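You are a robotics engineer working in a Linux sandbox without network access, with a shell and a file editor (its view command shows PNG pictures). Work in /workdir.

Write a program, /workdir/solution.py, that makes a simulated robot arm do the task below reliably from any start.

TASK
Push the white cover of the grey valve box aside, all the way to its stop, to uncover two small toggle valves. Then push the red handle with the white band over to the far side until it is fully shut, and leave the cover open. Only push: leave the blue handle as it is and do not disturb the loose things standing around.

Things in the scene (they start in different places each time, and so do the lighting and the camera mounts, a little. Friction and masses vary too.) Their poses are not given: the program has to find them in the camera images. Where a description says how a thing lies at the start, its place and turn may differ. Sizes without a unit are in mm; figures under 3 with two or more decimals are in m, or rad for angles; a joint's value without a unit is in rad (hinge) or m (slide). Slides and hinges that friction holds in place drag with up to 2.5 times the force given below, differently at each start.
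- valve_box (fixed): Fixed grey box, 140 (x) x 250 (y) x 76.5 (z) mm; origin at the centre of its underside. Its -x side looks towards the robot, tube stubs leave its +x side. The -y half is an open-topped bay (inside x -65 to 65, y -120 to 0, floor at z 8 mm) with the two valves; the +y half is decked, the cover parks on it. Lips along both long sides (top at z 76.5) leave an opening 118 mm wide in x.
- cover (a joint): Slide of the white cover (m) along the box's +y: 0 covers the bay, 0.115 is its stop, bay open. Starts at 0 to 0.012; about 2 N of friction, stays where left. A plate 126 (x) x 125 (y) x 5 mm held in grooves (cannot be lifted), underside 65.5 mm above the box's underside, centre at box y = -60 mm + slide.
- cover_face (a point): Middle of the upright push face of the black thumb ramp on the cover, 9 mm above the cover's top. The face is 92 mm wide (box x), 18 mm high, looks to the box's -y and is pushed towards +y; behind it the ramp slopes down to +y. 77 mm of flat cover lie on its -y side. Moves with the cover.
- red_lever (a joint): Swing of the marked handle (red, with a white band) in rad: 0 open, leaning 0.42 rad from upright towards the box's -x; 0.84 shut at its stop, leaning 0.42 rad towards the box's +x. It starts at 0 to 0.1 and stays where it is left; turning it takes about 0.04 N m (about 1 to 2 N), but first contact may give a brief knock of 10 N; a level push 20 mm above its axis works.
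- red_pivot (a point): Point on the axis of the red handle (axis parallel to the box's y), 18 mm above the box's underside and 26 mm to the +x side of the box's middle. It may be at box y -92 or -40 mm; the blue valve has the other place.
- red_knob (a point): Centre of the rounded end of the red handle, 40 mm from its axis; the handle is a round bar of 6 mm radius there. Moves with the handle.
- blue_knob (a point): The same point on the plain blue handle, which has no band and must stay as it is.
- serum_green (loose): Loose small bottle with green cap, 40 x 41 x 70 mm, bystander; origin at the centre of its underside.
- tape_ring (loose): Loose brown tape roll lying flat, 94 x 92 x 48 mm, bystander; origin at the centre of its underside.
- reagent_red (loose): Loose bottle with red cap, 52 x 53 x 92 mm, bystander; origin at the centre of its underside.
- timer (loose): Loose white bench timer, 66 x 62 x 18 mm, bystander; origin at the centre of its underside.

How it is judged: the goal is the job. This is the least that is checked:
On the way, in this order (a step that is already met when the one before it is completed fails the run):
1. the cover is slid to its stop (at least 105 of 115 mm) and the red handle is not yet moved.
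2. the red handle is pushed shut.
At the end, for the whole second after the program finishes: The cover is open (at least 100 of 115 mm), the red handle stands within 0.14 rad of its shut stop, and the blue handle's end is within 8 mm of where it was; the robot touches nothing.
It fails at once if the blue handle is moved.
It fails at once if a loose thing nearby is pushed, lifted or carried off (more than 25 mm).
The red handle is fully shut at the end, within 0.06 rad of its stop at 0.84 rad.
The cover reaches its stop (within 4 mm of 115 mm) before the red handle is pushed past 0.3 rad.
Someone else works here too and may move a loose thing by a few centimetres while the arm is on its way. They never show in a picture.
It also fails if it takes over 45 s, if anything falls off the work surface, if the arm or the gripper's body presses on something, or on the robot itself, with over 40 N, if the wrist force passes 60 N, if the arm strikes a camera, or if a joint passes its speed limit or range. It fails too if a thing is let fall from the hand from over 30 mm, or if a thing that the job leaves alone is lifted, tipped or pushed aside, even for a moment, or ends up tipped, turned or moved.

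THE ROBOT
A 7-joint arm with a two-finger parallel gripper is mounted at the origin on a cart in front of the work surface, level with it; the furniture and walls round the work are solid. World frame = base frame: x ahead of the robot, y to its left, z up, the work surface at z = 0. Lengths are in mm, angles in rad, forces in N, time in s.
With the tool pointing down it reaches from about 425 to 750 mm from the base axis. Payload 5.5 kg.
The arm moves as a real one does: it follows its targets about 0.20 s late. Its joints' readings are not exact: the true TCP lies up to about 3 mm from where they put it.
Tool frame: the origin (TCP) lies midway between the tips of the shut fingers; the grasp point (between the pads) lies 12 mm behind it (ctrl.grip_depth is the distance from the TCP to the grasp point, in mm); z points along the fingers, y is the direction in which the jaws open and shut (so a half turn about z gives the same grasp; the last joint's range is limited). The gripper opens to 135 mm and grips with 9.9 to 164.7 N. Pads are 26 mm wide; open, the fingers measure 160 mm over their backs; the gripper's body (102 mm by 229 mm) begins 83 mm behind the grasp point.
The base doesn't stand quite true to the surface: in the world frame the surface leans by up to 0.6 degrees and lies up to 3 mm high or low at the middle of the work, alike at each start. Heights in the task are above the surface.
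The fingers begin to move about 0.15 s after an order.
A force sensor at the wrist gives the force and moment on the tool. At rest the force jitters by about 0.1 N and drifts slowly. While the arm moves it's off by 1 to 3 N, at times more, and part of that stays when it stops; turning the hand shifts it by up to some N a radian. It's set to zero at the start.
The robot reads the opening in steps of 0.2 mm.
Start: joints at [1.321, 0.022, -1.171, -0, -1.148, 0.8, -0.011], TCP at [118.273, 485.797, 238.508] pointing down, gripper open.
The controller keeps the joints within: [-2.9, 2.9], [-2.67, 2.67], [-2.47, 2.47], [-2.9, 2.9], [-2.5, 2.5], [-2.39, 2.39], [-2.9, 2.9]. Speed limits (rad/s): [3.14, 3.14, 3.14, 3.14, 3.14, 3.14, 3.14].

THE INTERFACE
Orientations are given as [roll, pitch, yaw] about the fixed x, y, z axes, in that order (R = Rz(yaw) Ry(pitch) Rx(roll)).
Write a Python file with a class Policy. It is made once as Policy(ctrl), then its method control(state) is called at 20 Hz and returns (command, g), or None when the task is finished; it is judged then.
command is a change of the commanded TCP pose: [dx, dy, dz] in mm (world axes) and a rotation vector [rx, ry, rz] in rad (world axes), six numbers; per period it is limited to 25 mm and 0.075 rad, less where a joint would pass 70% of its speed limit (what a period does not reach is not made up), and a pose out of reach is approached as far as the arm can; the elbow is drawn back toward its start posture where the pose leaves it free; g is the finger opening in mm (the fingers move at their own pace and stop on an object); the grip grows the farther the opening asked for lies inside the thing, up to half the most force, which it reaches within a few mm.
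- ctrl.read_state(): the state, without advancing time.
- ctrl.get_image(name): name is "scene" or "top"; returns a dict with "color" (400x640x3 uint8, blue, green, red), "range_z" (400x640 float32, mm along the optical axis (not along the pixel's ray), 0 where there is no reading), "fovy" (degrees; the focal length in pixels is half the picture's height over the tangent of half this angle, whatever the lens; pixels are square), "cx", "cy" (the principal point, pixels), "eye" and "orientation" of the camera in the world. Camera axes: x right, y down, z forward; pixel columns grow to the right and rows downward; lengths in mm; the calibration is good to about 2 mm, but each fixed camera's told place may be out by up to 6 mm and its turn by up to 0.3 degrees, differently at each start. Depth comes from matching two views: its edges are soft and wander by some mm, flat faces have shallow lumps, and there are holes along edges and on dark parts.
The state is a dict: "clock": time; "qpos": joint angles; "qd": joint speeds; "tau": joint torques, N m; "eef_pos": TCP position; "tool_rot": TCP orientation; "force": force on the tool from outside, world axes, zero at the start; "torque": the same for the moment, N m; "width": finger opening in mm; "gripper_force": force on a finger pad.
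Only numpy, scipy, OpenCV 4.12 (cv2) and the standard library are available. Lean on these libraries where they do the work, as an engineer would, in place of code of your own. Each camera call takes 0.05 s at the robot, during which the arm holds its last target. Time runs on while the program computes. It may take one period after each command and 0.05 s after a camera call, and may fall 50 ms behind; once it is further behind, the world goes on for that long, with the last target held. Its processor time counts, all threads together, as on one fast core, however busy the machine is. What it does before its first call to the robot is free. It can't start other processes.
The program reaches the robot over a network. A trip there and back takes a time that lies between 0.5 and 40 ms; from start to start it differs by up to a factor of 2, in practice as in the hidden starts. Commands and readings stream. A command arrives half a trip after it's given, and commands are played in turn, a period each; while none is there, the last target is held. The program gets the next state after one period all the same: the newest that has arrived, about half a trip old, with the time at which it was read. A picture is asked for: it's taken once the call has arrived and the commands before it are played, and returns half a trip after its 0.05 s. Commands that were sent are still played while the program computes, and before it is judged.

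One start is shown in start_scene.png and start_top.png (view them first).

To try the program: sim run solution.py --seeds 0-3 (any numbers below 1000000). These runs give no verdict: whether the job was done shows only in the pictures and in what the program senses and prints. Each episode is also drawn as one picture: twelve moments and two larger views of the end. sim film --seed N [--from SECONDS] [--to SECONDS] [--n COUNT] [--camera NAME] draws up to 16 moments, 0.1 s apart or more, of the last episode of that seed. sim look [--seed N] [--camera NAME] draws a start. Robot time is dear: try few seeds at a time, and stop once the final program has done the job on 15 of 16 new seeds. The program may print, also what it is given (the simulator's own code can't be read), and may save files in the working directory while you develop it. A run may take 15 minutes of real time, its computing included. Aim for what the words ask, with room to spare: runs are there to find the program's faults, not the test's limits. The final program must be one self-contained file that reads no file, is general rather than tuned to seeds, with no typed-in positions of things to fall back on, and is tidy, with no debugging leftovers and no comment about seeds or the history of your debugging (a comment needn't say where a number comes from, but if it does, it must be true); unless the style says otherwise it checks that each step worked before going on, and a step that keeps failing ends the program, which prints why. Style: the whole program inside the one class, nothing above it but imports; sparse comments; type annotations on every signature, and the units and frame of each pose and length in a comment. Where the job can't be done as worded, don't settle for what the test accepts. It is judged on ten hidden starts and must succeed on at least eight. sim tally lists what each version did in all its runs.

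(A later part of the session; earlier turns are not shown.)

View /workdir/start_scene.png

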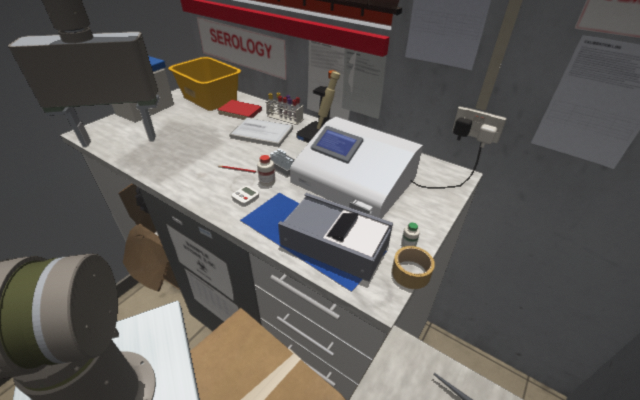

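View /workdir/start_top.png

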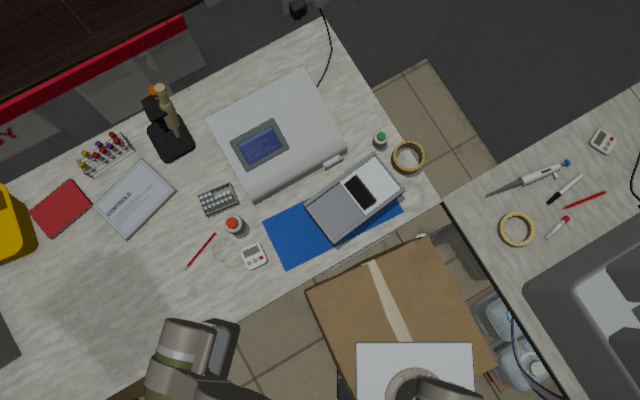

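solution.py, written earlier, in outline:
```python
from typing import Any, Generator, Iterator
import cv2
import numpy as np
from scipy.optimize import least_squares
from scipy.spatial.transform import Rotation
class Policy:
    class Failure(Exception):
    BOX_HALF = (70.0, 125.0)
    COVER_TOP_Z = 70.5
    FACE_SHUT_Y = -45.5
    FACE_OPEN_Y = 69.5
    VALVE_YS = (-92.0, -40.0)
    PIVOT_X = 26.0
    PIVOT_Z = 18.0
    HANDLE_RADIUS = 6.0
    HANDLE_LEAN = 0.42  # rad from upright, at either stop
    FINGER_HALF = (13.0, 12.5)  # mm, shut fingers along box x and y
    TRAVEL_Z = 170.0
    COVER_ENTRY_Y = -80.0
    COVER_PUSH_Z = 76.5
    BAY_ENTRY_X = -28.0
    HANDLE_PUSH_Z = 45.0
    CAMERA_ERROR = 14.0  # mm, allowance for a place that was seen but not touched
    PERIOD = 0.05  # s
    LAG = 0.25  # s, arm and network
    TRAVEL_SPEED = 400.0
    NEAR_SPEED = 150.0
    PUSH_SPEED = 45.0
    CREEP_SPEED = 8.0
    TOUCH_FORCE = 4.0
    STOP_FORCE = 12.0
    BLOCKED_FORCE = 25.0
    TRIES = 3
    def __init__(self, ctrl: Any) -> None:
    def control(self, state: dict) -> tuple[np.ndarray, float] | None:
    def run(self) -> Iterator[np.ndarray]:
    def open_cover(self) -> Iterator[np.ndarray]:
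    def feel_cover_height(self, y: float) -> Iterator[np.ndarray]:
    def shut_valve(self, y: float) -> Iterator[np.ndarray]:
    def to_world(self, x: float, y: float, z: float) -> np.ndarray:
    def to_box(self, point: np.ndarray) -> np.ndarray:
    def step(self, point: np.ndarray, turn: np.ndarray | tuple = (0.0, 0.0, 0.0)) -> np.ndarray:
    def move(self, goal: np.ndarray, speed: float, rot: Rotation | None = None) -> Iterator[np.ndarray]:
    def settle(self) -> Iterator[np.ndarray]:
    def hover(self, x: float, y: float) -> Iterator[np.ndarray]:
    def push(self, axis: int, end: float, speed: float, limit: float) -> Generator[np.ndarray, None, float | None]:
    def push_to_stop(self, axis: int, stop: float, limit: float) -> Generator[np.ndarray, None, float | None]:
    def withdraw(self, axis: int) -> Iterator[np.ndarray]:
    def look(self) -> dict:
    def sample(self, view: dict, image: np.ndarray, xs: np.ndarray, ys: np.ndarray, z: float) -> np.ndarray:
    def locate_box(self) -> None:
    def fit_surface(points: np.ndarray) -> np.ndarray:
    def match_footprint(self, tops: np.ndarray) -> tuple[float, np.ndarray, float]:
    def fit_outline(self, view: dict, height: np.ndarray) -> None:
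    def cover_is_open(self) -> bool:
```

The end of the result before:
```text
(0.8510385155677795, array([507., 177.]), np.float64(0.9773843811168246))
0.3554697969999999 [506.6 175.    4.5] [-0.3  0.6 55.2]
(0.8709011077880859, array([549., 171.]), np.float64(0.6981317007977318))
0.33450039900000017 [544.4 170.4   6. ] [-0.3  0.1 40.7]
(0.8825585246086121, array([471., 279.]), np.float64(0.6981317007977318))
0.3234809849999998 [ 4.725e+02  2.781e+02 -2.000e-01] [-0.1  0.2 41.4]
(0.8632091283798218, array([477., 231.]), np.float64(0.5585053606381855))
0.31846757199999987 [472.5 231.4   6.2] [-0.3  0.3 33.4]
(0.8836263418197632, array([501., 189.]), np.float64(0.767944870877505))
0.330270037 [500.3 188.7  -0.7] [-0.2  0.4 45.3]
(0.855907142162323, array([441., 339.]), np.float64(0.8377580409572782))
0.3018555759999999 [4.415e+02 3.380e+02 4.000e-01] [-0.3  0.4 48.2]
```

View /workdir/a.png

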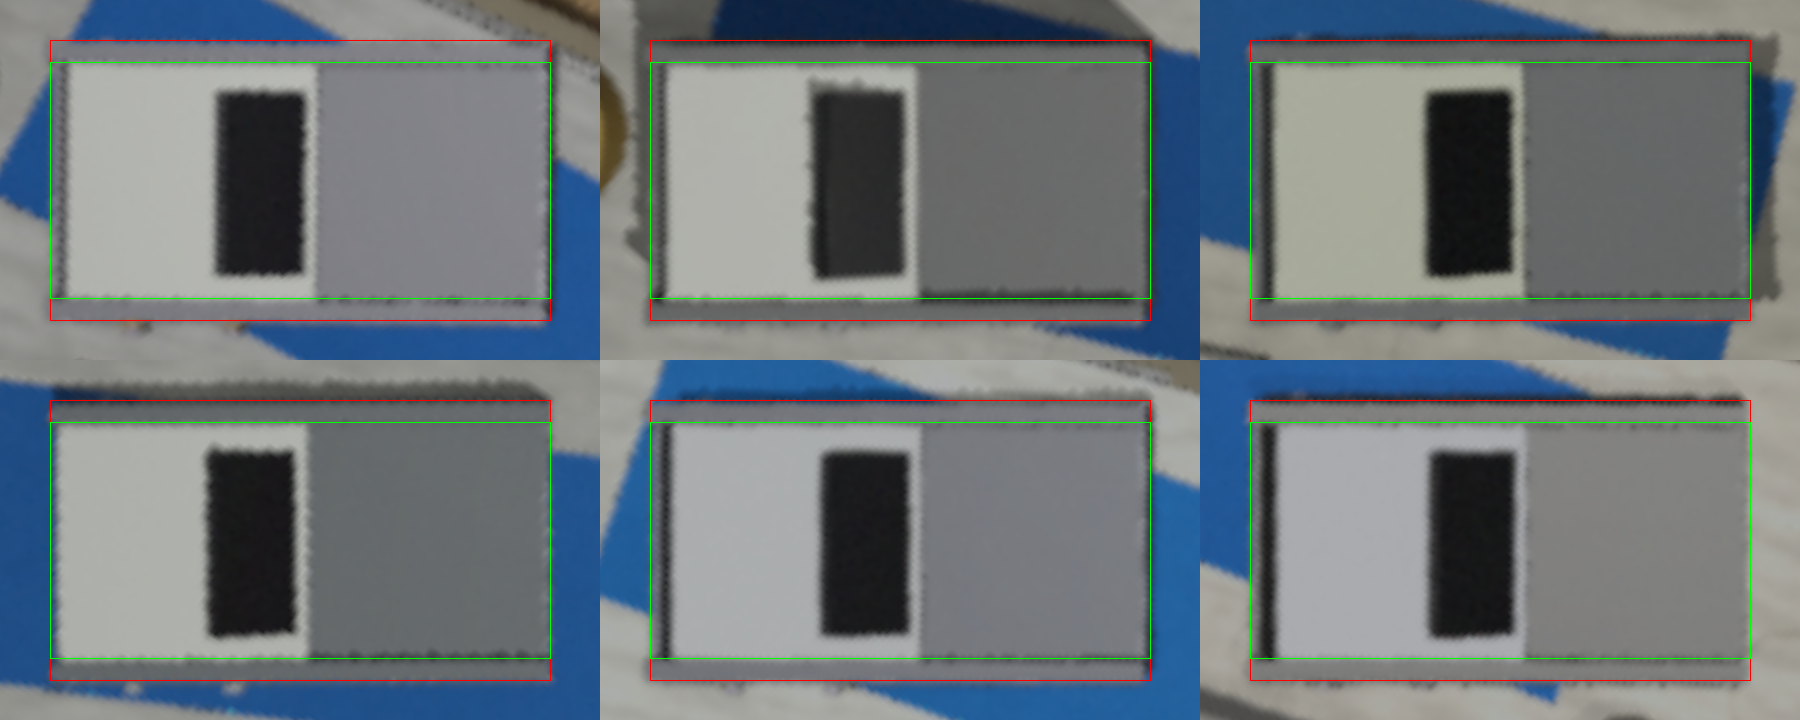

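```bash
cd /workdir; cat solution.py devtail.py > dev.py; sim run dev.py --seeds 0-1; ls pics data; python3 -c "import matplotlib"
```

```text
seed 0: ran (26.92 s, 0.26 s of it while the program computed)
  peaks (forces smoothed over 0.04 s; joint_speed as a share of its limit): {'wrist_N': 15.16, 'joint_speed': 0.27}
  printed:
    t 6.1 push ax2 end 56.5 v8 -> 69.5 fmax 8.5
    t 9.6 push ax1 end 43.0 v45 -> None fmax 4.8
    t 12.1 push ax1 end 76.0 v8 -> 60.0 fmax 12.6
    [np.int64(-209), np.int64(145)]
    t 19.5 push ax0 end 4.5 v45 -> None fmax 1.0
    t 22.2 push ax0 end 37.5 v8 -> 19.9 fmax 12.5
    Done: the cover is open and the red handle is shut.
    data/r_313661.pkl box [472.5 231.4   6.2] [-0.3  0.3 33.4] off [ 0.  3. -1.]
seed 1: ran (24.67 s, 0.28 s of it while the program computed)
  peaks (forces smoothed over 0.04 s; joint_speed as a share of its limit): {'wrist_N': 19.91, 'joint_speed': 0.26}
  printed:
    t 5.2 push ax2 end 56.5 v8 -> 75.9 fmax 8.0
    t 8.7 push ax1 end 43.0 v45 -> None fmax 4.7
    t 9.9 push ax1 end 76.0 v8 -> 50.2 fmax 14.8
    [np.int64(-185), np.int64(128)]
    t 17.2 push ax0 end 4.5 v45 -> None fmax 1.3
    t 20.0 push ax0 end 37.5 v8 -> 20.6 fmax 12.6
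    Done: the cover is open and the red handle is shut.
    data/r_313434.pkl box [ 4.725e+02  2.781e+02 -2.000e-01] [-0.1  0.2 41.4] off [ 0.  -6.8  5.4]
seed 0 drawn, picture: /workdir/pics/film_8_0.png
seed 1 drawn, picture: /workdir/pics/film_8_1.png
2 run
data:
g0_314975.pkl
g1_299729.pkl
g2_313434.pkl
g3_313661.pkl
g4_315621.pkl
g5_290065.pkl
r_313434.pkl
r_313661.pkl

pics:
film_8_0.png
film_8_1.png
Traceback (most recent call last):
  File "<string>", line 1, in <module>
    import matplotlib
ModuleNotFoundError: No module named 'matplotlib'
```

View /workdir/pics/film_8_0.png

```bash
cd /workdir; cat > show.py <<'E'
import pickle,glob,sys,numpy as np,cv2
from solution import Policy
from scipy.spatial.transform import Rotation as R
def load(f):
    d=pickle.load(open(f,'rb')); p=Policy.__new__(Policy); p.box_origin=d['o']; p.box_rot=R.from_matrix(d['R']); return d,p
if __name__=='__main__':
  rows=[]
  for f in sorted(glob.glob('data/r_*')):
    d,p=load(f)
    rows.append(np.hstack([p.sample(v,v['color'],np.arange(-80,80,1/3),np.arange(-140,140,1/3),54.5).astype('u1') for v in (d['views'][1],d['views'][-1])]))
    L=d['log']; np.set_printoptions(precision=1,suppress=True,linewidth=150)
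    k=np.convolve(np.linalg.norm(L[:,7:10],axis=1)>6,np.ones(9),'same')>0
    k|=(L[:,6]<80)&(np.arange(len(L))%8==0)
    print(L[k].round(1).astype('f4')[:90])
  cv2.imwrite('a.png',np.vstack(rows))
E
python3 show.py
```

View /workdir/a.png

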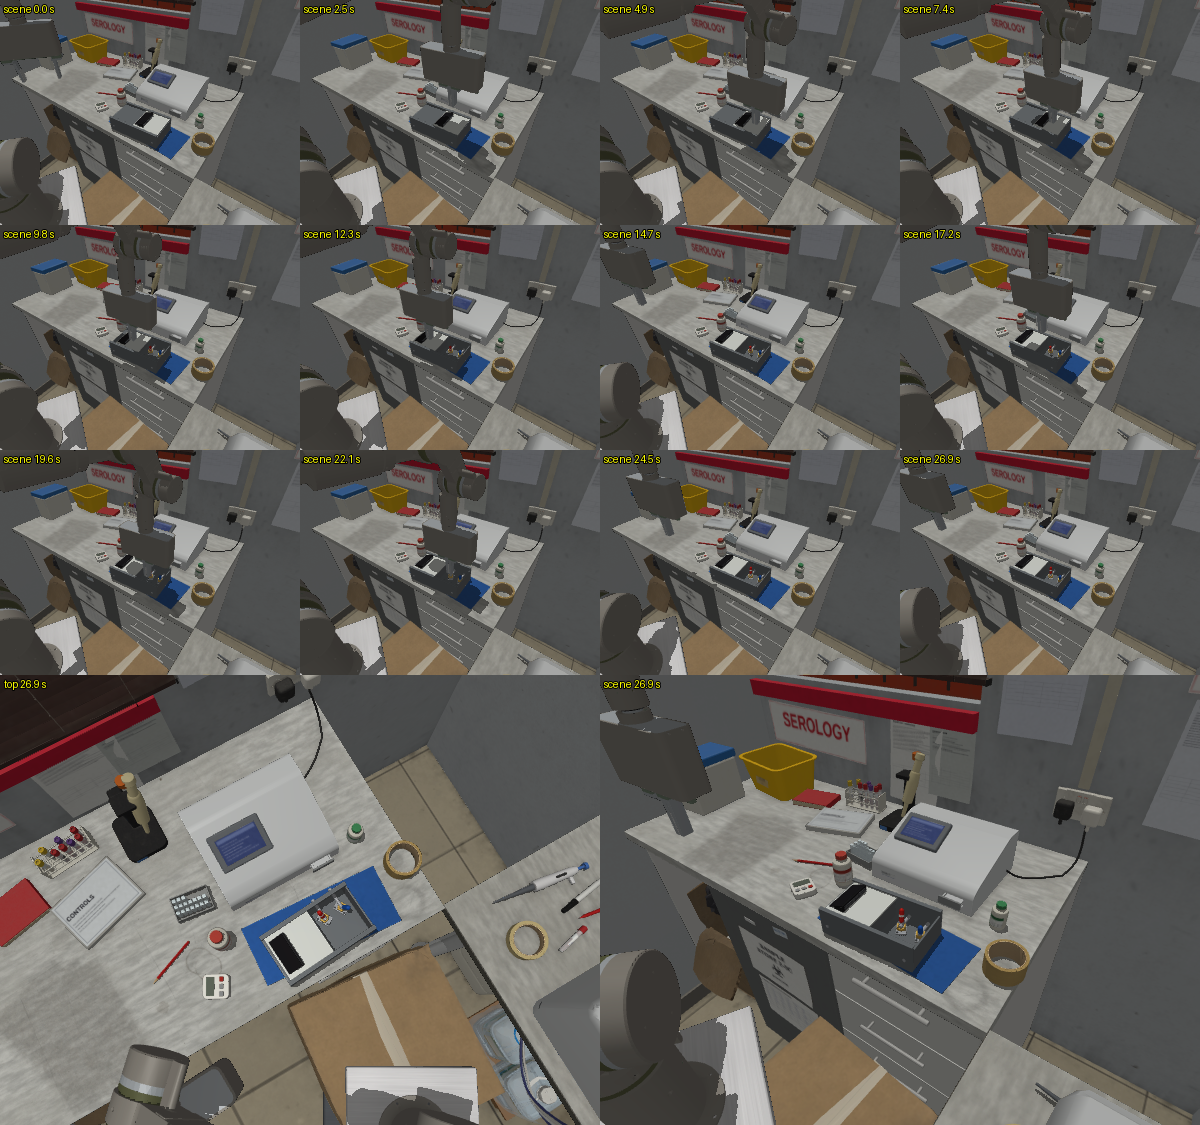

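```text
[[  4.8  -0.  -80.   75.7   0.2 -80.2  78.3  -0.   -0.    0.2   0.5]
 [  5.   -0.  -80.   74.9   0.2 -80.2  77.5  -0.3  -0.1   0.2   0.5]
 [  5.   -0.  -80.   74.5   0.2 -80.2  77.1  -0.4  -0.    0.3   0.5]
 [  5.   -0.  -80.   74.1   0.2 -80.2  76.7  -0.3   0.1   0.2   0.5]
 [  5.1  -0.  -80.   73.7   0.2 -80.2  76.3  -0.1   0.2   0.1   0.5]
 [  5.2  -0.  -80.   75.7   0.2 -80.2  75.9  -0.9   0.3   8.    0.5]
 [  5.2  -0.  -80.   70.9   0.2 -80.2  70.5  -1.9   0.9  10.5   0.5]
 [  5.2  -0.  -80.   72.4   0.2 -80.2  70.5  -2.8   1.2  13.3   0.5]
 [  5.3  -0.  -80.   74.4   0.2 -80.2  70.5  -2.7   1.1  13.2   0.5]
 [  5.4  -0.  -80.   75.9   0.2 -80.2  70.5  -2.7   1.2  13.2   0.5]
 [  5.4   0.  -80.   76.5   0.2 -80.2  70.5  -2.8   1.2  13.2   0.5]
 [  5.4   0.  -80.   76.5   0.2 -80.2  70.5  -2.8   1.2  13.2   0.5]
 [  5.5   0.  -80.   76.5   0.2 -80.2  70.5  -2.7   1.1  13.2   0.5]
 [  5.6   0.  -80.   76.5   0.2 -80.2  70.5  -2.8   1.2  13.3   0.5]
 [  5.6   0.  -80.   76.5   0.2 -80.2  70.5  -4.    1.7   6.3   0.5]
 [  5.6   0.  -80.   76.5   0.3 -80.2  70.5  -3.6   1.4   3.4   0.5]
 [  5.7   0.  -80.   76.5   0.5 -80.3  70.8  -0.9   0.3  -0.2   0.5]
 [  5.8   0.  -80.   76.5   1.2 -80.5  71.4   0.2   0.3  -0.    0.5]
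 [  5.8   0.  -80.   76.5   1.4 -80.6  72.3   0.1  -0.1   0.1   0.5]
 [  6.   -0.  -73.2  76.5   0.7 -80.4  74.8  -0.4  -0.1   0.3   0.5]
 [  6.4  -0.  -55.2  76.5   0.8 -68.7  79.   -0.2  -0.3  -0.    0.5]
 [  6.6  -0.  -50.7  76.5  -0.7 -63.   78.3  -0.2   0.3   0.3   0.5]
 [  6.6  -0.  -48.5  76.5  -1.3 -60.3  78.   -0.4  -0.   -0.1   0.5]
 [  6.6  -0.  -46.2  76.5  -1.5 -57.8  77.8  -0.9  -0.1   0.1   0.5]
 [  6.7  -0.  -44.   76.5  -1.  -55.5  77.6  -1.1  -0.2   0.3   0.5]
 [  6.8  -0.  -41.7  76.5  -1.  -53.5  77.5  -2.8  -4.5   3.    0.5]
 [  6.8  -0.  -39.5  76.5  -1.  -51.3  77.5  -3.7  -4.2   3.1   0.5]
 [  6.8  -0.  -37.2  76.5  -1.  -49.1  77.5  -3.5  -4.3   3.    0.5]
 [  6.9  -0.  -35.   76.5  -1.  -46.8  77.4  -3.7  -4.5   3.1   0.5]
 [  7.   -0.  -32.7  76.5  -1.  -44.6  77.4  -3.8  -4.1   3.2   0.5]
 [  7.   -0.  -30.5  76.5  -1.  -42.3  77.4  -3.7  -4.4   3.1   0.5]
 [  7.   -0.  -28.2  76.5  -1.  -40.1  77.4  -3.5  -4.6   2.8   0.5]
 [  7.1  -0.  -26.   76.5  -1.1 -37.8  77.4  -3.7  -4.2   3.    0.5]
 [  7.2  -0.  -23.7  76.5  -1.1 -35.6  77.4  -3.5  -4.    3.    0.5]
 [  7.2  -0.  -21.5  76.5  -1.1 -33.3  77.4  -3.8  -4.2   2.8   0.5]
 [  7.2  -0.  -19.2  76.5  -1.1 -31.1  77.4  -3.8  -4.4   2.7   0.5]
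 [  7.3  -0.  -17.   76.5  -1.1 -28.8  77.4  -4.   -4.6   2.5   0.5]
 [  7.4  -0.  -14.7  76.5  -1.1 -26.6  77.4  -4.2  -4.4   2.8   0.5]
 [  7.4  -0.  -12.5  76.5  -1.2 -24.3  77.4  -3.9  -4.6   2.7   0.5]
 [  7.4  -0.  -10.2  76.5  -1.2 -22.1  77.4  -3.6  -4.5   3.    0.5]
 [  7.5  -0.   -8.   76.5  -1.2 -19.9  77.3  -3.8  -4.5   2.9   0.5]
 [  7.6  -0.   -5.7  76.5  -1.2 -17.6  77.3  -4.   -4.5   2.6   0.5]
 [  7.6  -0.   -3.5  76.5  -1.2 -15.4  77.3  -3.7  -4.4   2.4   0.5]
 [  7.6  -0.   -1.2  76.5  -1.2 -13.1  77.3  -4.   -4.6   2.5   0.5]
 [  7.7  -0.    1.   76.5  -1.3 -10.9  77.3  -4.   -4.6   2.6   0.5]
 [  7.8  -0.    3.3  76.5  -1.3  -8.6  77.3  -4.2  -4.7   2.9   0.5]
 [  7.8  -0.    5.5  76.5  -1.3  -6.4  77.3  -4.1  -4.3   2.8   0.5]
 [  7.8  -0.    7.8  76.5  -1.3  -4.1  77.3  -3.9  -4.    2.2   0.5]
 [  7.9  -0.   10.   76.5  -1.3  -1.9  77.3  -3.9  -4.4   2.4   0.5]
 [  8.   -0.   12.3  76.5  -1.3   0.4  77.3  -3.6  -4.6   2.5   0.5]
 [  8.   -0.   14.5  76.5  -1.4   2.6  77.3  -3.9  -4.2   2.4   0.5]
 [  8.   -0.   16.8  76.5  -1.4   4.8  77.3  -3.9  -4.    1.9   0.5]
 [  8.1  -0.   19.   76.5  -1.4   7.1  77.2  -4.   -4.2   2.3   0.5]
 [  8.2  -0.   21.3  76.5  -1.4   9.3  77.2  -3.9  -4.7   2.2   0.5]
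 [  8.2  -0.   23.5  76.5  -1.4  11.6  77.2  -3.6  -4.2   1.8   0.5]
 [  8.2  -0.   25.7  76.5  -1.5  13.8  77.2  -4.1  -4.2   2.    0.5]
 [  8.3  -0.   28.   76.5  -1.5  16.1  77.2  -4.   -4.1   2.3   0.5]
 [  8.4  -0.   30.2  76.5  -1.5  18.3  77.2  -4.1  -4.3   1.9   0.5]
 [  8.4  -0.   32.5  76.5  -1.5  20.5  77.2  -3.8  -4.6   2.    0.5]
 [  8.4  -0.   34.7  76.5  -1.5  22.8  77.2  -3.7  -4.6   1.6   0.5]
 [  8.5  -0.   37.   76.5  -1.5  25.   77.2  -3.9  -4.5   1.7   0.5]
 [  8.6  -0.   39.2  76.5  -1.6  27.3  77.2  -4.   -4.2   1.8   0.5]
 [  8.6  -0.   41.5  76.5  -1.6  29.5  77.2  -3.9  -4.    1.6   0.5]
 [  8.6  -0.   43.7  76.5  -1.6  31.8  77.2  -4.1  -4.3   1.7   0.5]
 [  8.7  -0.   44.1  76.5  -1.6  34.   77.2  -4.1  -4.5   1.5   0.5]
 [  8.8  -0.   44.5  76.5  -1.6  36.2  77.1  -3.9  -4.6   1.7   0.5]
 [  8.8  -0.   44.9  76.5  -1.7  38.4  77.1  -4.1  -4.3   1.5   0.5]
 [  8.8  -0.   45.3  76.5  -1.7  40.3  77.1  -4.1  -4.2   1.6   0.5]
 [  8.9  -0.   45.7  76.5  -1.7  41.7  77.1  -4.2  -4.1   1.3   0.5]
 [  9.   -0.   46.1  76.5  -1.7  42.7  77.1  -4.1  -4.1   1.4   0.5]
 [  9.   -0.   46.5  76.5  -1.7  43.5  77.1  -4.1  -4.3   1.4   0.5]
 [  9.   -0.   46.9  76.5  -1.7  44.1  77.1  -3.9  -4.4   1.4   0.5]
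 [  9.1  -0.   47.3  76.5  -1.7  44.7  77.1  -4.1  -4.4   1.4   0.5]
 [  9.2  -0.   47.7  76.5  -1.7  45.1  77.1  -4.   -4.4   1.6   0.5]
 [  9.2   0.   48.1  76.5  -1.7  45.6  77.1  -3.9  -4.4   1.6   0.5]
 [  9.2   0.   48.5  76.5  -1.7  46.   77.1  -3.9  -4.4   1.5   0.5]
 [  9.3   0.   48.9  76.5  -1.7  46.4  77.1  -3.9  -4.3   1.5   0.5]
 [  9.4   0.   49.3  76.5  -1.7  46.8  77.1  -4.1  -4.3   1.5   0.5]
 [  9.4   0.   49.7  76.5  -1.7  47.2  77.1  -4.1  -4.3   1.3   0.5]
 [  9.4   0.   50.1  76.5  -1.7  47.6  77.1  -4.1  -4.3   1.5   0.5]
 [  9.5   0.   50.5  76.5  -1.7  48.   77.1  -4.   -4.4   1.3   0.5]
 [  9.6   0.   50.9  76.5  -1.7  48.4  77.1  -3.9  -4.3   1.5   0.5]
 [  9.6   0.   51.3  76.5  -1.7  48.8  77.1  -3.9  -4.3   1.6   0.5]
 [  9.6   0.   51.7  76.5  -1.7  49.2  77.1  -4.   -4.5   1.5   0.5]
 [  9.7   0.   52.1  76.5  -1.7  49.6  77.1  -4.   -4.4   1.6   0.5]
 [  9.8   0.   52.5  76.5  -1.7  50.   77.1  -4.   -4.3   1.6   0.5]
 [  9.8   0.   52.9  76.5  -1.8  50.1  77.1  -4.7 -11.5   1.5   0.5]
 [  9.8   0.   50.9  76.5  -1.8  50.2  77.1  -4.4 -14.8   1.    0.5]
 [  9.9   0.   50.5  76.5  -1.8  50.2  77.1  -4.2 -18.1   0.5   0.5]
 [ 10.    0.   49.1  76.5  -1.8  50.3  77.1  -3.9 -19.6   0.1   0.5]]
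[[  4.8  -0.  -80.   76.5   0.3 -79.8  79.1  -0.    0.1  -0.1   0.5]
 [  5.2  -0.  -80.   73.3   0.3 -79.7  75.9  -0.   -0.1   0.1   0.5]
 [  5.6  -0.  -80.   70.1   0.3 -79.7  72.7  -0.    0.2   0.1   0.5]
 [  5.8  -0.  -80.   68.5   0.3 -79.7  71.1   0.   -0.    0.1   0.5]
 [  5.9  -0.  -80.   68.1   0.3 -79.7  70.7   0.2   0.7   0.2   0.5]
 [  5.9  -0.  -80.   67.7   0.2 -79.9  70.3   0.1  -0.1   0.3   0.5]
 [  6.   -0.  -80.   67.3   0.2 -80.   69.9   0.   -0.1   0.2   0.5]
 [  6.   -0.  -80.   69.3   0.2 -80.1  69.5  -1.    0.8   8.5   0.5]
 [  6.1  -0.  -80.   70.9   0.2 -80.1  70.5  -1.9   1.1  11.2   0.5]
 [  6.1  -0.  -80.   72.4   0.2 -80.1  70.5  -2.8   1.5  13.9   0.5]
 [  6.2  -0.  -80.   74.3   0.2 -80.1  70.5  -2.8   1.4  13.8   0.5]
 [  6.2  -0.  -80.   75.9   0.2 -80.1  70.5  -2.9   1.5  13.7   0.5]
 [  6.3  -0.  -80.   76.5   0.2 -80.1  70.5  -2.8   1.4  13.9   0.5]
 [  6.3  -0.  -80.   76.5   0.2 -80.1  70.5  -2.9   1.4  13.9   0.5]
 [  6.4  -0.  -80.   76.5   0.2 -80.1  70.5  -2.7   1.4  13.7   0.5]
 [  6.4  -0.  -80.   76.5   0.2 -80.1  70.5  -2.8   1.4  13.5   0.5]
 [  6.5  -0.  -80.   76.5   0.2 -80.1  70.5  -4.2   2.1   6.7   0.5]
 [  6.5  -0.  -80.   76.5   0.3 -80.1  70.6  -2.1   0.7   2.3   0.5]
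 [  6.6  -0.  -80.   76.5   0.6 -80.2  70.8  -0.3   0.2  -0.4   0.5]
 [  6.6  -0.  -80.   76.5   1.3 -80.4  71.5  -0.    0.1  -0.1   0.5]
 [  6.7  -0.  -80.   76.5   1.4 -80.4  72.3   0.2   0.    0.1   0.5]
 [  6.8  -0.  -77.8  76.5   1.4 -80.4  74.2   0.    0.    0.    0.5]
 [  7.2  -0.  -59.7  76.5   1.6 -73.2  78.2  -0.5   0.1  -0.1   0.5]
 [  7.5  -0.  -48.5  76.5  -0.  -60.1  78.3  -0.6   0.3  -0.1   0.5]
 [  7.5  -0.  -46.2  76.5  -0.6 -57.6  78.   -0.4   0.2  -0.1   0.5]
 [  7.6  -0.  -44.   76.5  -1.1 -55.1  77.8  -0.4   0.2  -0.4   0.5]
 [  7.6  -0.  -41.7  76.5  -1.1 -53.   77.7  -2.1  -4.5   1.4   0.5]
 [  7.7  -0.  -39.5  76.5  -1.2 -50.8  77.7  -2.8  -4.2   3.6   0.5]
 [  7.7  -0.  -37.2  76.5  -1.1 -48.6  77.6  -3.1  -4.1   3.2   0.5]
 [  7.8  -0.  -35.   76.5  -1.  -46.4  77.5  -3.2  -4.2   3.1   0.5]
 [  7.8  -0.  -32.7  76.5  -1.  -44.1  77.4  -2.9  -4.2   3.    0.5]
 [  7.9  -0.  -30.5  76.5  -1.  -41.9  77.3  -2.9  -4.1   3.6   0.5]
 [  7.9  -0.  -28.2  76.5  -1.  -39.6  77.4  -3.   -4.    3.6   0.5]
 [  8.   -0.  -26.   76.5  -1.  -37.4  77.3  -3.4  -4.3   3.3   0.5]
 [  8.   -0.  -23.7  76.5  -1.  -35.1  77.3  -3.2  -4.3   3.1   0.5]
 [  8.1  -0.  -21.5  76.5  -1.  -32.9  77.3  -3.   -4.1   3.3   0.5]
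 [  8.1  -0.  -19.2  76.5  -1.1 -30.6  77.3  -3.4  -4.2   3.5   0.5]
 [  8.2  -0.  -17.   76.5  -1.1 -28.4  77.3  -3.3  -4.    3.5   0.5]
 [  8.2  -0.  -14.7  76.5  -1.1 -26.2  77.3  -3.4  -4.2   3.7   0.5]
 [  8.3  -0.  -12.5  76.5  -1.1 -23.9  77.3  -3.2  -4.4   3.4   0.5]
 [  8.3  -0.  -10.2  76.5  -1.2 -21.7  77.3  -3.7  -4.8   3.7   0.5]
 [  8.4  -0.   -8.   76.5  -1.2 -19.4  77.3  -3.7  -4.6   3.3   0.5]
 [  8.4  -0.   -5.7  76.5  -1.2 -17.2  77.3  -3.6  -4.4   3.7   0.5]
 [  8.5  -0.   -3.5  76.5  -1.2 -14.9  77.3  -3.7  -4.3   3.7   0.5]
 [  8.5  -0.   -1.2  76.5  -1.3 -12.7  77.3  -3.5  -4.1   3.4   0.5]
 [  8.6  -0.    1.   76.5  -1.3 -10.5  77.3  -3.6  -4.5   3.3   0.5]
 [  8.6  -0.    3.3  76.5  -1.3  -8.2  77.3  -3.7  -4.7   2.7   0.5]
 [  8.7  -0.    5.5  76.5  -1.3  -6.   77.3  -3.4  -4.6   2.7   0.5]
 [  8.7  -0.    7.8  76.5  -1.3  -3.7  77.3  -3.2  -4.5   3.4   0.5]
 [  8.8  -0.   10.   76.5  -1.3  -1.5  77.3  -3.   -4.7   3.1   0.5]
 [  8.8  -0.   12.3  76.5  -1.3   0.7  77.3  -3.5  -4.2   2.7   0.5]
 [  8.9  -0.   14.5  76.5  -1.4   3.   77.3  -3.6  -4.3   2.8   0.5]
 [  8.9  -0.   16.8  76.5  -1.4   5.2  77.3  -3.8  -4.3   3.4   0.5]
 [  9.   -0.   19.   76.5  -1.4   7.5  77.2  -3.8  -4.7   3.5   0.5]
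 [  9.   -0.   21.3  76.5  -1.4   9.7  77.2  -3.8  -4.4   3.5   0.5]
 [  9.1  -0.   23.5  76.5  -1.5  11.9  77.2  -3.9  -4.5   3.4   0.5]
 [  9.1  -0.   25.8  76.5  -1.5  14.2  77.2  -3.7  -4.4   3.6   0.5]
 [  9.2  -0.   28.   76.5  -1.5  16.4  77.2  -3.8  -4.4   3.4   0.5]
 [  9.2  -0.   30.3  76.5  -1.5  18.7  77.2  -4.   -4.3   3.    0.5]
 [  9.3  -0.   32.5  76.5  -1.6  20.9  77.2  -3.7  -4.3   3.6   0.5]
 [  9.3  -0.   34.8  76.5  -1.6  23.1  77.2  -3.5  -4.4   2.8   0.5]
 [  9.4  -0.   37.   76.5  -1.6  25.4  77.2  -3.6  -4.4   2.8   0.5]
 [  9.4  -0.   39.3  76.5  -1.6  27.6  77.2  -3.6  -4.3   3.2   0.5]
 [  9.5  -0.   41.5  76.5  -1.6  29.8  77.2  -3.7  -4.6   3.    0.5]
 [  9.5  -0.   43.8  76.5  -1.6  32.1  77.2  -3.7  -4.3   2.8   0.5]
 [  9.6  -0.   44.2  76.5  -1.6  34.3  77.2  -3.7  -4.4   2.9   0.5]
 [  9.6  -0.   44.6  76.5  -1.7  36.5  77.2  -3.4  -4.6   3.2   0.5]
 [  9.7  -0.   45.   76.5  -1.7  38.7  77.2  -3.9  -4.4   3.3   0.5]
 [  9.7  -0.   45.4  76.5  -1.7  40.6  77.2  -3.9  -4.    2.7   0.5]
 [  9.8  -0.   45.8  76.5  -1.7  42.   77.2  -3.9  -4.    3.    0.5]
 [  9.8  -0.   46.2  76.5  -1.7  43.   77.2  -3.7  -4.2   3.    0.5]
 [  9.9  -0.   46.6  76.5  -1.7  43.8  77.2  -3.9  -4.1   3.1   0.5]
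 [  9.9  -0.   47.   76.5  -1.7  44.4  77.2  -3.8  -4.2   3.    0.5]
 [ 10.   -0.   47.4  76.5  -1.7  44.9  77.2  -4.1  -4.1   3.1   0.5]
 [ 10.   -0.   47.8  76.5  -1.7  45.4  77.2  -3.9  -4.1   2.8   0.5]
 [ 10.1  -0.   48.2  76.5  -1.8  45.9  77.2  -4.   -4.1   3.1   0.5]
 [ 10.1  -0.   48.6  76.5  -1.8  46.3  77.2  -3.8  -4.1   2.9   0.5]
 [ 10.2  -0.   49.   76.5  -1.8  46.7  77.2  -3.5  -4.2   2.9   0.5]
 [ 10.2  -0.   49.4  76.5  -1.8  47.1  77.2  -3.7  -4.1   2.9   0.5]
 [ 10.3  -0.   49.8  76.5  -1.8  47.5  77.2  -3.8  -4.4   2.9   0.5]
 [ 10.3  -0.   50.2  76.5  -1.8  47.9  77.2  -3.7  -4.3   3.    0.5]
 [ 10.4  -0.   50.6  76.5  -1.8  48.3  77.2  -3.7  -4.4   2.9   0.5]
 [ 10.4  -0.   51.   76.5  -1.8  48.7  77.2  -3.6  -4.3   3.    0.5]
 [ 10.5  -0.   51.4  76.5  -1.8  49.1  77.2  -3.7  -4.3   3.    0.5]
 [ 10.5  -0.   51.8  76.5  -1.8  49.5  77.2  -3.8  -4.3   3.    0.5]
 [ 10.6  -0.   52.2  76.5  -1.8  49.9  77.2  -3.9  -4.3   3.1   0.5]
 [ 10.6  -0.   52.6  76.5  -1.8  50.3  77.2  -3.8  -4.4   3.1   0.5]
 [ 10.7  -0.   53.   76.5  -1.8  50.7  77.2  -3.8  -4.4   3.2   0.5]
 [ 10.7  -0.   53.4  76.5  -1.8  51.1  77.2  -3.9  -4.4   3.1   0.5]
 [ 10.8  -0.   53.8  76.5  -1.8  51.5  77.1  -4.   -4.3   3.2   0.5]]
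```

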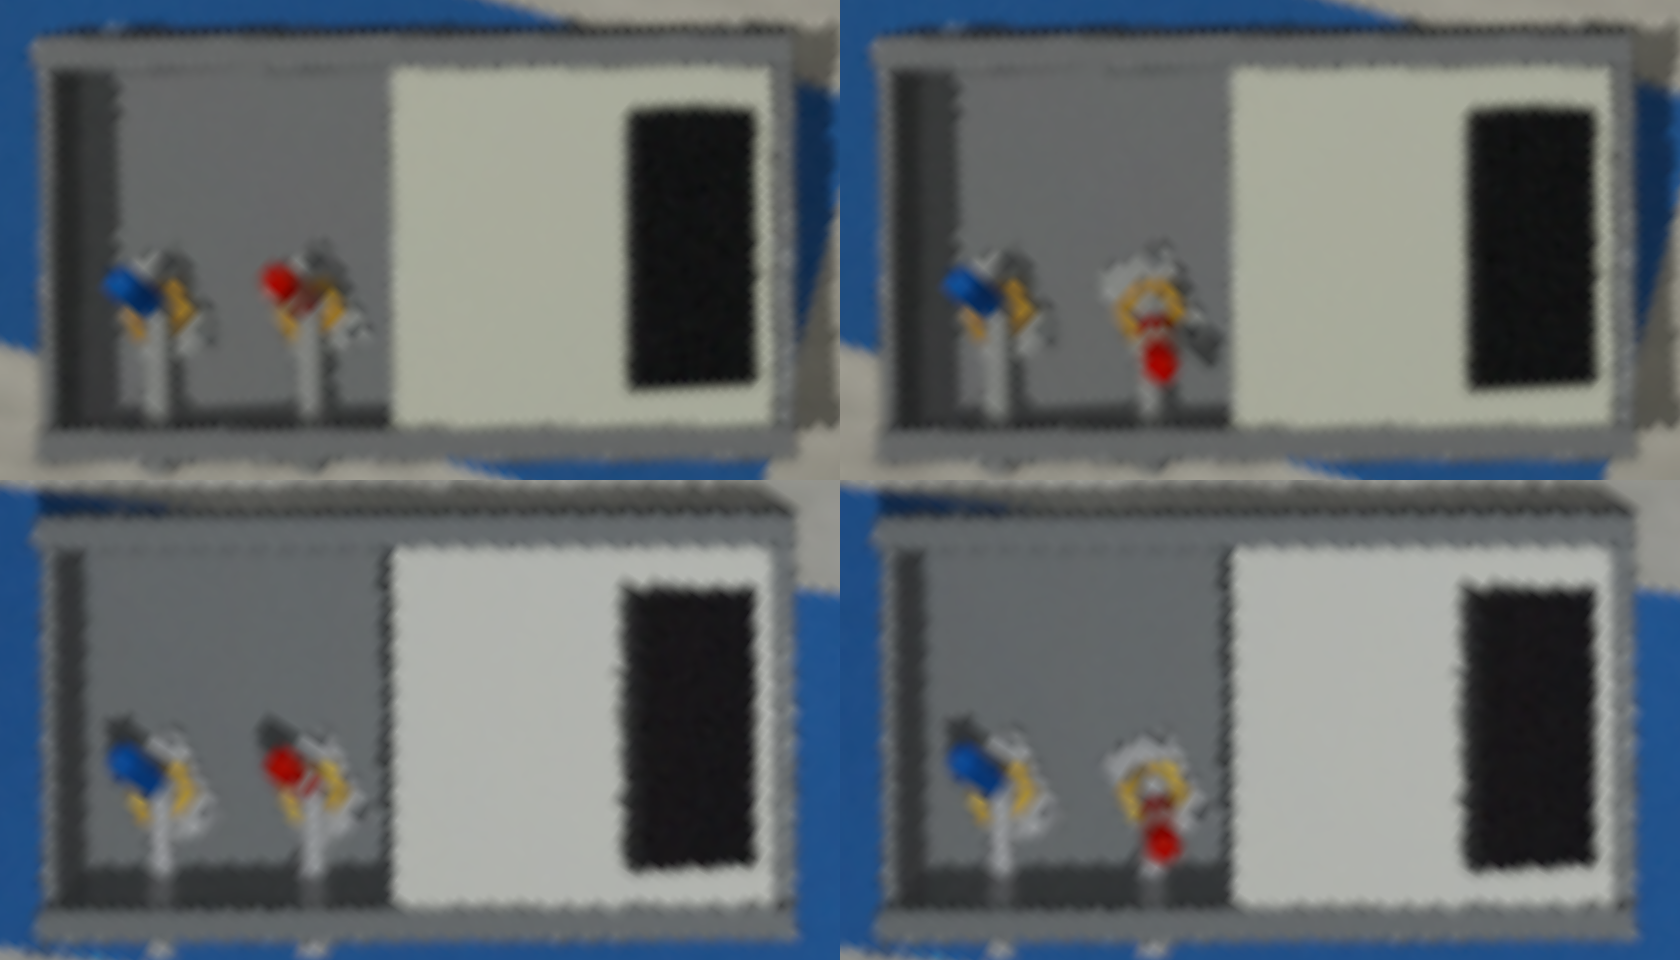

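```bash
cd /workdir; cat > s2.py <<'E'
from show import *
np.set_printoptions(precision=1,suppress=True,linewidth=150)
for f in sorted(glob.glob('data/r_*')):
    d,p=load(f); L=d['log']; print(L[L[:,6]<48][::2,:10])
    for v in d['views'][1:]:
        xs,ys=np.arange(-10,59.),np.arange(-118,-12.)
        b,g,r=cv2.split(p.sample(v,v['color'],xs,ys,57))
        for a,o in((r,np.maximum(g,b)),(b,np.maximum(r,g))):
            s=cv2.GaussianBlur(a-o,(0,0),3); q=cv2.GaussianBlur((a-o)/(a+20),(0,0),3); 
            for z in (s,q):
              _,m,_,(j,i)=cv2.minMaxLoc(z); print(round(m,2),xs[i],ys[j],end=' | ')
        print()
E
python3 s2.py; sim film --seed 1 --from 16 --to 22 --n 6
```

```text
[[ 16.1 -28.  -40.   45.  -27.7 -39.7  47.6  -0.4   0.   -0.7]
 [ 16.2 -28.  -40.   45.  -27.6 -39.7  46.4  -0.1   0.   -0.3]
 [ 16.3 -28.  -40.   45.  -27.6 -39.7  45.9  -0.   -0.1  -0.1]
 [ 16.4 -28.  -40.   45.  -27.6 -39.7  45.7  -0.1  -0.1  -0.2]
 [ 16.5 -23.5 -40.   45.  -27.6 -39.7  45.7   0.2   0.1  -0.1]
 [ 16.6 -19.  -40.   45.  -27.5 -39.8  45.    0.3   0.1   0.3]
 [ 16.7 -14.5 -40.   45.  -26.8 -39.9  42.1  -0.8   0.5  -1. ]
 [ 16.8 -10.  -40.   45.  -21.2 -41.6  42.3   1.3  -0.1  -0.8]
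 [ 16.9  -5.5 -40.   45.  -16.9 -42.7  43.6   0.1  -0.3   0.3]
 [ 17.   -1.  -40.   45.  -12.5 -42.2  44.4   0.1  -0.1  -0. ]
 [ 17.1   3.5 -40.   45.   -7.8 -41.6  45.    0.2   0.2  -0.1]
 [ 17.2   4.3 -40.   45.   -5.2 -40.6  45.3  -7.4   1.3   7.2]
 [ 17.3   5.1 -40.   45.   -1.3 -40.2  45.3  -5.6   2.2   4.1]
 [ 17.4   5.9 -40.   45.    1.7 -40.2  45.1  -4.3   1.8   2.6]
 [ 17.5   6.7 -40.   45.    3.4 -40.2  45.1  -4.    2.4   2.1]
 [ 17.6   7.5 -40.   45.    4.8 -40.2  45.2  -4.    2.6   1.1]
 [ 17.7   8.3 -40.   45.    5.8 -40.2  45.2  -4.    3.1   1. ]
 [ 17.8   9.1 -40.   45.    6.4 -40.   45.3  -5.    4.1   2.5]
 [ 17.9   9.9 -40.   45.    7.  -40.   45.3  -5.5   4.4   2.8]
 [ 18.   10.7 -40.   45.    7.5 -39.8  45.3  -6.3   5.4   3.9]
 [ 18.1  11.5 -40.   45.    8.  -39.7  45.3  -6.8   6.3   4.7]
 [ 18.2  12.3 -40.   45.    8.6 -39.5  45.3  -7.6   7.4   5.6]
 [ 18.3  13.1 -40.   45.    9.2 -39.4  45.3  -7.8   8.2   5.4]
 [ 18.4  13.9 -40.   45.    9.7 -39.2  45.3  -8.3   9.3   5.9]
 [ 18.5  14.7 -40.   45.   10.3 -39.   45.2  -8.7  10.4   6.6]
 [ 18.6  15.5 -40.   45.   10.9 -38.9  45.2  -8.8  10.8   6.2]
 [ 18.7  16.3 -40.   45.   11.5 -38.7  45.2  -9.4  12.1   7.1]
 [ 18.8  17.1 -40.   45.   12.1 -38.6  45.1  -9.3  12.3   6.3]
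 [ 18.9  17.9 -40.   45.   12.7 -38.5  45.   -9.7  13.7   6.9]
 [ 19.   18.7 -40.   45.   13.3 -38.3  44.9 -10.1  14.5   6.8]
 [ 19.1  19.5 -40.   45.   14.  -38.3  44.9 -10.   14.6   5.8]
 [ 19.2  20.3 -40.   45.   16.1 -38.9  45.   -4.9   1.7  -0.3]
 [ 19.3  21.1 -40.   45.   17.9 -39.4  45.2  -4.2   1.7   0.3]
 [ 19.4  21.9 -40.   45.   19.  -39.7  45.2  -4.8   3.2  -0. ]
 [ 19.5  22.7 -40.   45.   19.7 -39.9  45.1  -8.6   3.7   1.5]
 [ 19.6  23.5 -40.   45.   19.7 -39.9  45.   -8.5   4.    2.1]
 [ 19.7  24.3 -40.   45.   19.8 -39.9  44.9 -10.    4.3   3.1]
 [ 19.8  25.1 -40.   45.   20.4 -39.9  44.8 -10.9   3.8   2.4]
 [ 19.9  23.5 -40.   45.   20.6 -39.7  44.7 -12.6   3.3   3.3]
 [ 20.   21.6 -40.   45.   20.7 -39.6  44.6 -13.8   2.9   4.4]
 [ 20.1  17.4 -40.   45.   20.7 -39.6  44.6 -13.9   2.9   4.3]
 [ 20.2  14.  -40.   45.   20.6 -39.6  44.6 -13.5   3.    5. ]
 [ 20.3  13.5 -40.   48.1  19.3 -39.3  44.8  -4.   -0.3   1.2]
 [ 20.4  13.5 -40.   70.8  18.9 -39.2  45.1  -2.    0.4  -0.8]]
104.02 14.0 -47.0 | 0.65 14.0 -46.0 | 53.67 15.0 -99.0 | 0.37 15.0 -98.0 | 
111.79 41.0 -33.0 | 0.69 40.0 -33.0 | 53.76 15.0 -99.0 | 0.38 16.0 -97.0 | 
[[ 18.4 -28.  -40.   45.  -27.7 -39.8  47.6  -0.2   0.3   0. ]
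 [ 18.6 -28.  -40.   45.  -27.7 -39.8  46.4  -0.    0.3   0.3]
 [ 18.6 -28.  -40.   45.  -27.6 -39.8  45.9   0.    0.3   0.1]
 [ 18.8 -28.  -40.   45.  -27.6 -39.8  45.7  -0.    0.2   0.2]
 [ 18.9 -23.5 -40.   45.  -27.6 -39.8  45.6  -0.   -0.1   0.1]
 [ 18.9 -19.  -40.   45.  -27.5 -39.9  45.    0.2   0.    0.3]
 [ 19.1 -14.5 -40.   45.  -26.8 -40.   42.2  -1.   -0.   -0.8]
 [ 19.1 -10.  -40.   45.  -21.2 -41.2  42.3   0.1  -0.4  -0.1]
 [ 19.2  -5.5 -40.   45.  -16.5 -42.1  43.6  -0.5   0.1   0.1]
 [ 19.4  -1.  -40.   45.  -12.3 -41.7  44.4  -0.3  -0.3  -0.4]
 [ 19.4   3.5 -40.   45.   -7.6 -41.2  44.9  -0.1   0.3   0.1]
 [ 19.6   4.3 -40.   45.   -4.6 -40.3  45.2  -5.2   0.8   4.1]
 [ 19.6   5.1 -40.   45.   -0.1 -40.   45.2  -3.4   1.9   2.2]
 [ 19.8   5.9 -40.   45.    3.  -39.8  45.3  -3.4   1.6   1.7]
 [ 19.9   6.7 -40.   45.    4.4 -39.7  45.3  -3.4   1.5   1. ]
 [ 19.9   7.5 -40.   45.    5.4 -39.7  45.4  -3.6   1.9   1.4]
 [ 20.1   8.3 -40.   45.    6.  -39.6  45.4  -4.4   2.6   1.5]
 [ 20.1   9.1 -40.   45.    6.6 -39.5  45.4  -5.    3.5   2.4]
 [ 20.2   9.9 -40.   45.    7.1 -39.4  45.4  -5.8   4.9   3.5]
 [ 20.4  10.7 -40.   45.    7.7 -39.3  45.4  -6.2   5.7   3.8]
 [ 20.4  11.5 -40.   45.    8.3 -39.1  45.4  -6.5   6.7   4.3]
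 [ 20.6  12.3 -40.   45.    8.9 -39.   45.3  -7.1   7.5   4.2]
 [ 20.6  13.1 -40.   45.    9.5 -38.9  45.3  -7.3   8.5   4.6]
 [ 20.8  13.9 -40.   45.   10.1 -38.8  45.3  -7.3   8.8   4.4]
 [ 20.9  14.7 -40.   45.   10.7 -38.7  45.2  -8.    9.6   4.4]
 [ 20.9  15.5 -40.   45.   11.4 -38.6  45.1  -8.    9.9   3.9]
 [ 21.1  16.3 -40.   45.   12.1 -38.6  45.1  -8.2  10.6   3.9]
 [ 21.1  17.1 -40.   45.   12.8 -38.5  45.   -8.   10.6   3.3]
 [ 21.2  17.9 -40.   45.   14.3 -38.8  45.1  -3.6   1.9  -0.3]
 [ 21.4  18.7 -40.   45.   16.3 -39.2  45.4  -3.4   1.6   0. ]
 [ 21.4  19.5 -40.   45.   17.4 -39.4  45.4  -3.9   2.3   0.1]
 [ 21.6  20.3 -40.   45.   18.4 -39.6  45.3  -4.8   3.9  -0.1]
 [ 21.6  21.1 -40.   45.   18.8 -39.7  45.2  -4.6   4.3   0. ]
 [ 21.8  21.9 -40.   45.   18.9 -39.7  45.2  -6.8   4.4   1. ]
 [ 21.9  22.7 -40.   45.   19.4 -39.8  45.1  -7.4   4.7   1. ]
 [ 21.9  23.5 -40.   45.   19.5 -39.8  45.   -8.8   5.2   1.7]
 [ 22.1  24.3 -40.   45.   19.7 -39.6  44.9 -10.7   4.1   2.7]
 [ 22.1  22.7 -40.   45.   19.9 -39.4  44.8 -12.5   3.6   3.6]
 [ 22.2  20.8 -40.   45.   20.  -39.4  44.7 -13.7   3.3   4.7]
 [ 22.4  16.6 -40.   45.   20.  -39.4  44.7 -13.5   3.4   4.7]
 [ 22.4  13.2 -40.   45.   20.  -39.4  44.7 -13.6   3.4   4.8]
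 [ 22.6  12.7 -40.   48.1  18.6 -39.1  45.   -3.7   0.5   0.7]
 [ 22.6  12.7 -40.   70.8  18.1 -39.   45.4  -2.1   1.1  -0.5]]
109.23 16.0 -45.0 | 0.68 15.0 -45.0 | 58.87 14.0 -97.0 | 0.4 15.0 -96.0 | 
103.57 41.0 -32.0 | 0.65 41.0 -32.0 | 59.02 14.0 -97.0 | 0.4 15.0 -96.0 | 
picture: /workdir/pics/part_0_1.png
```

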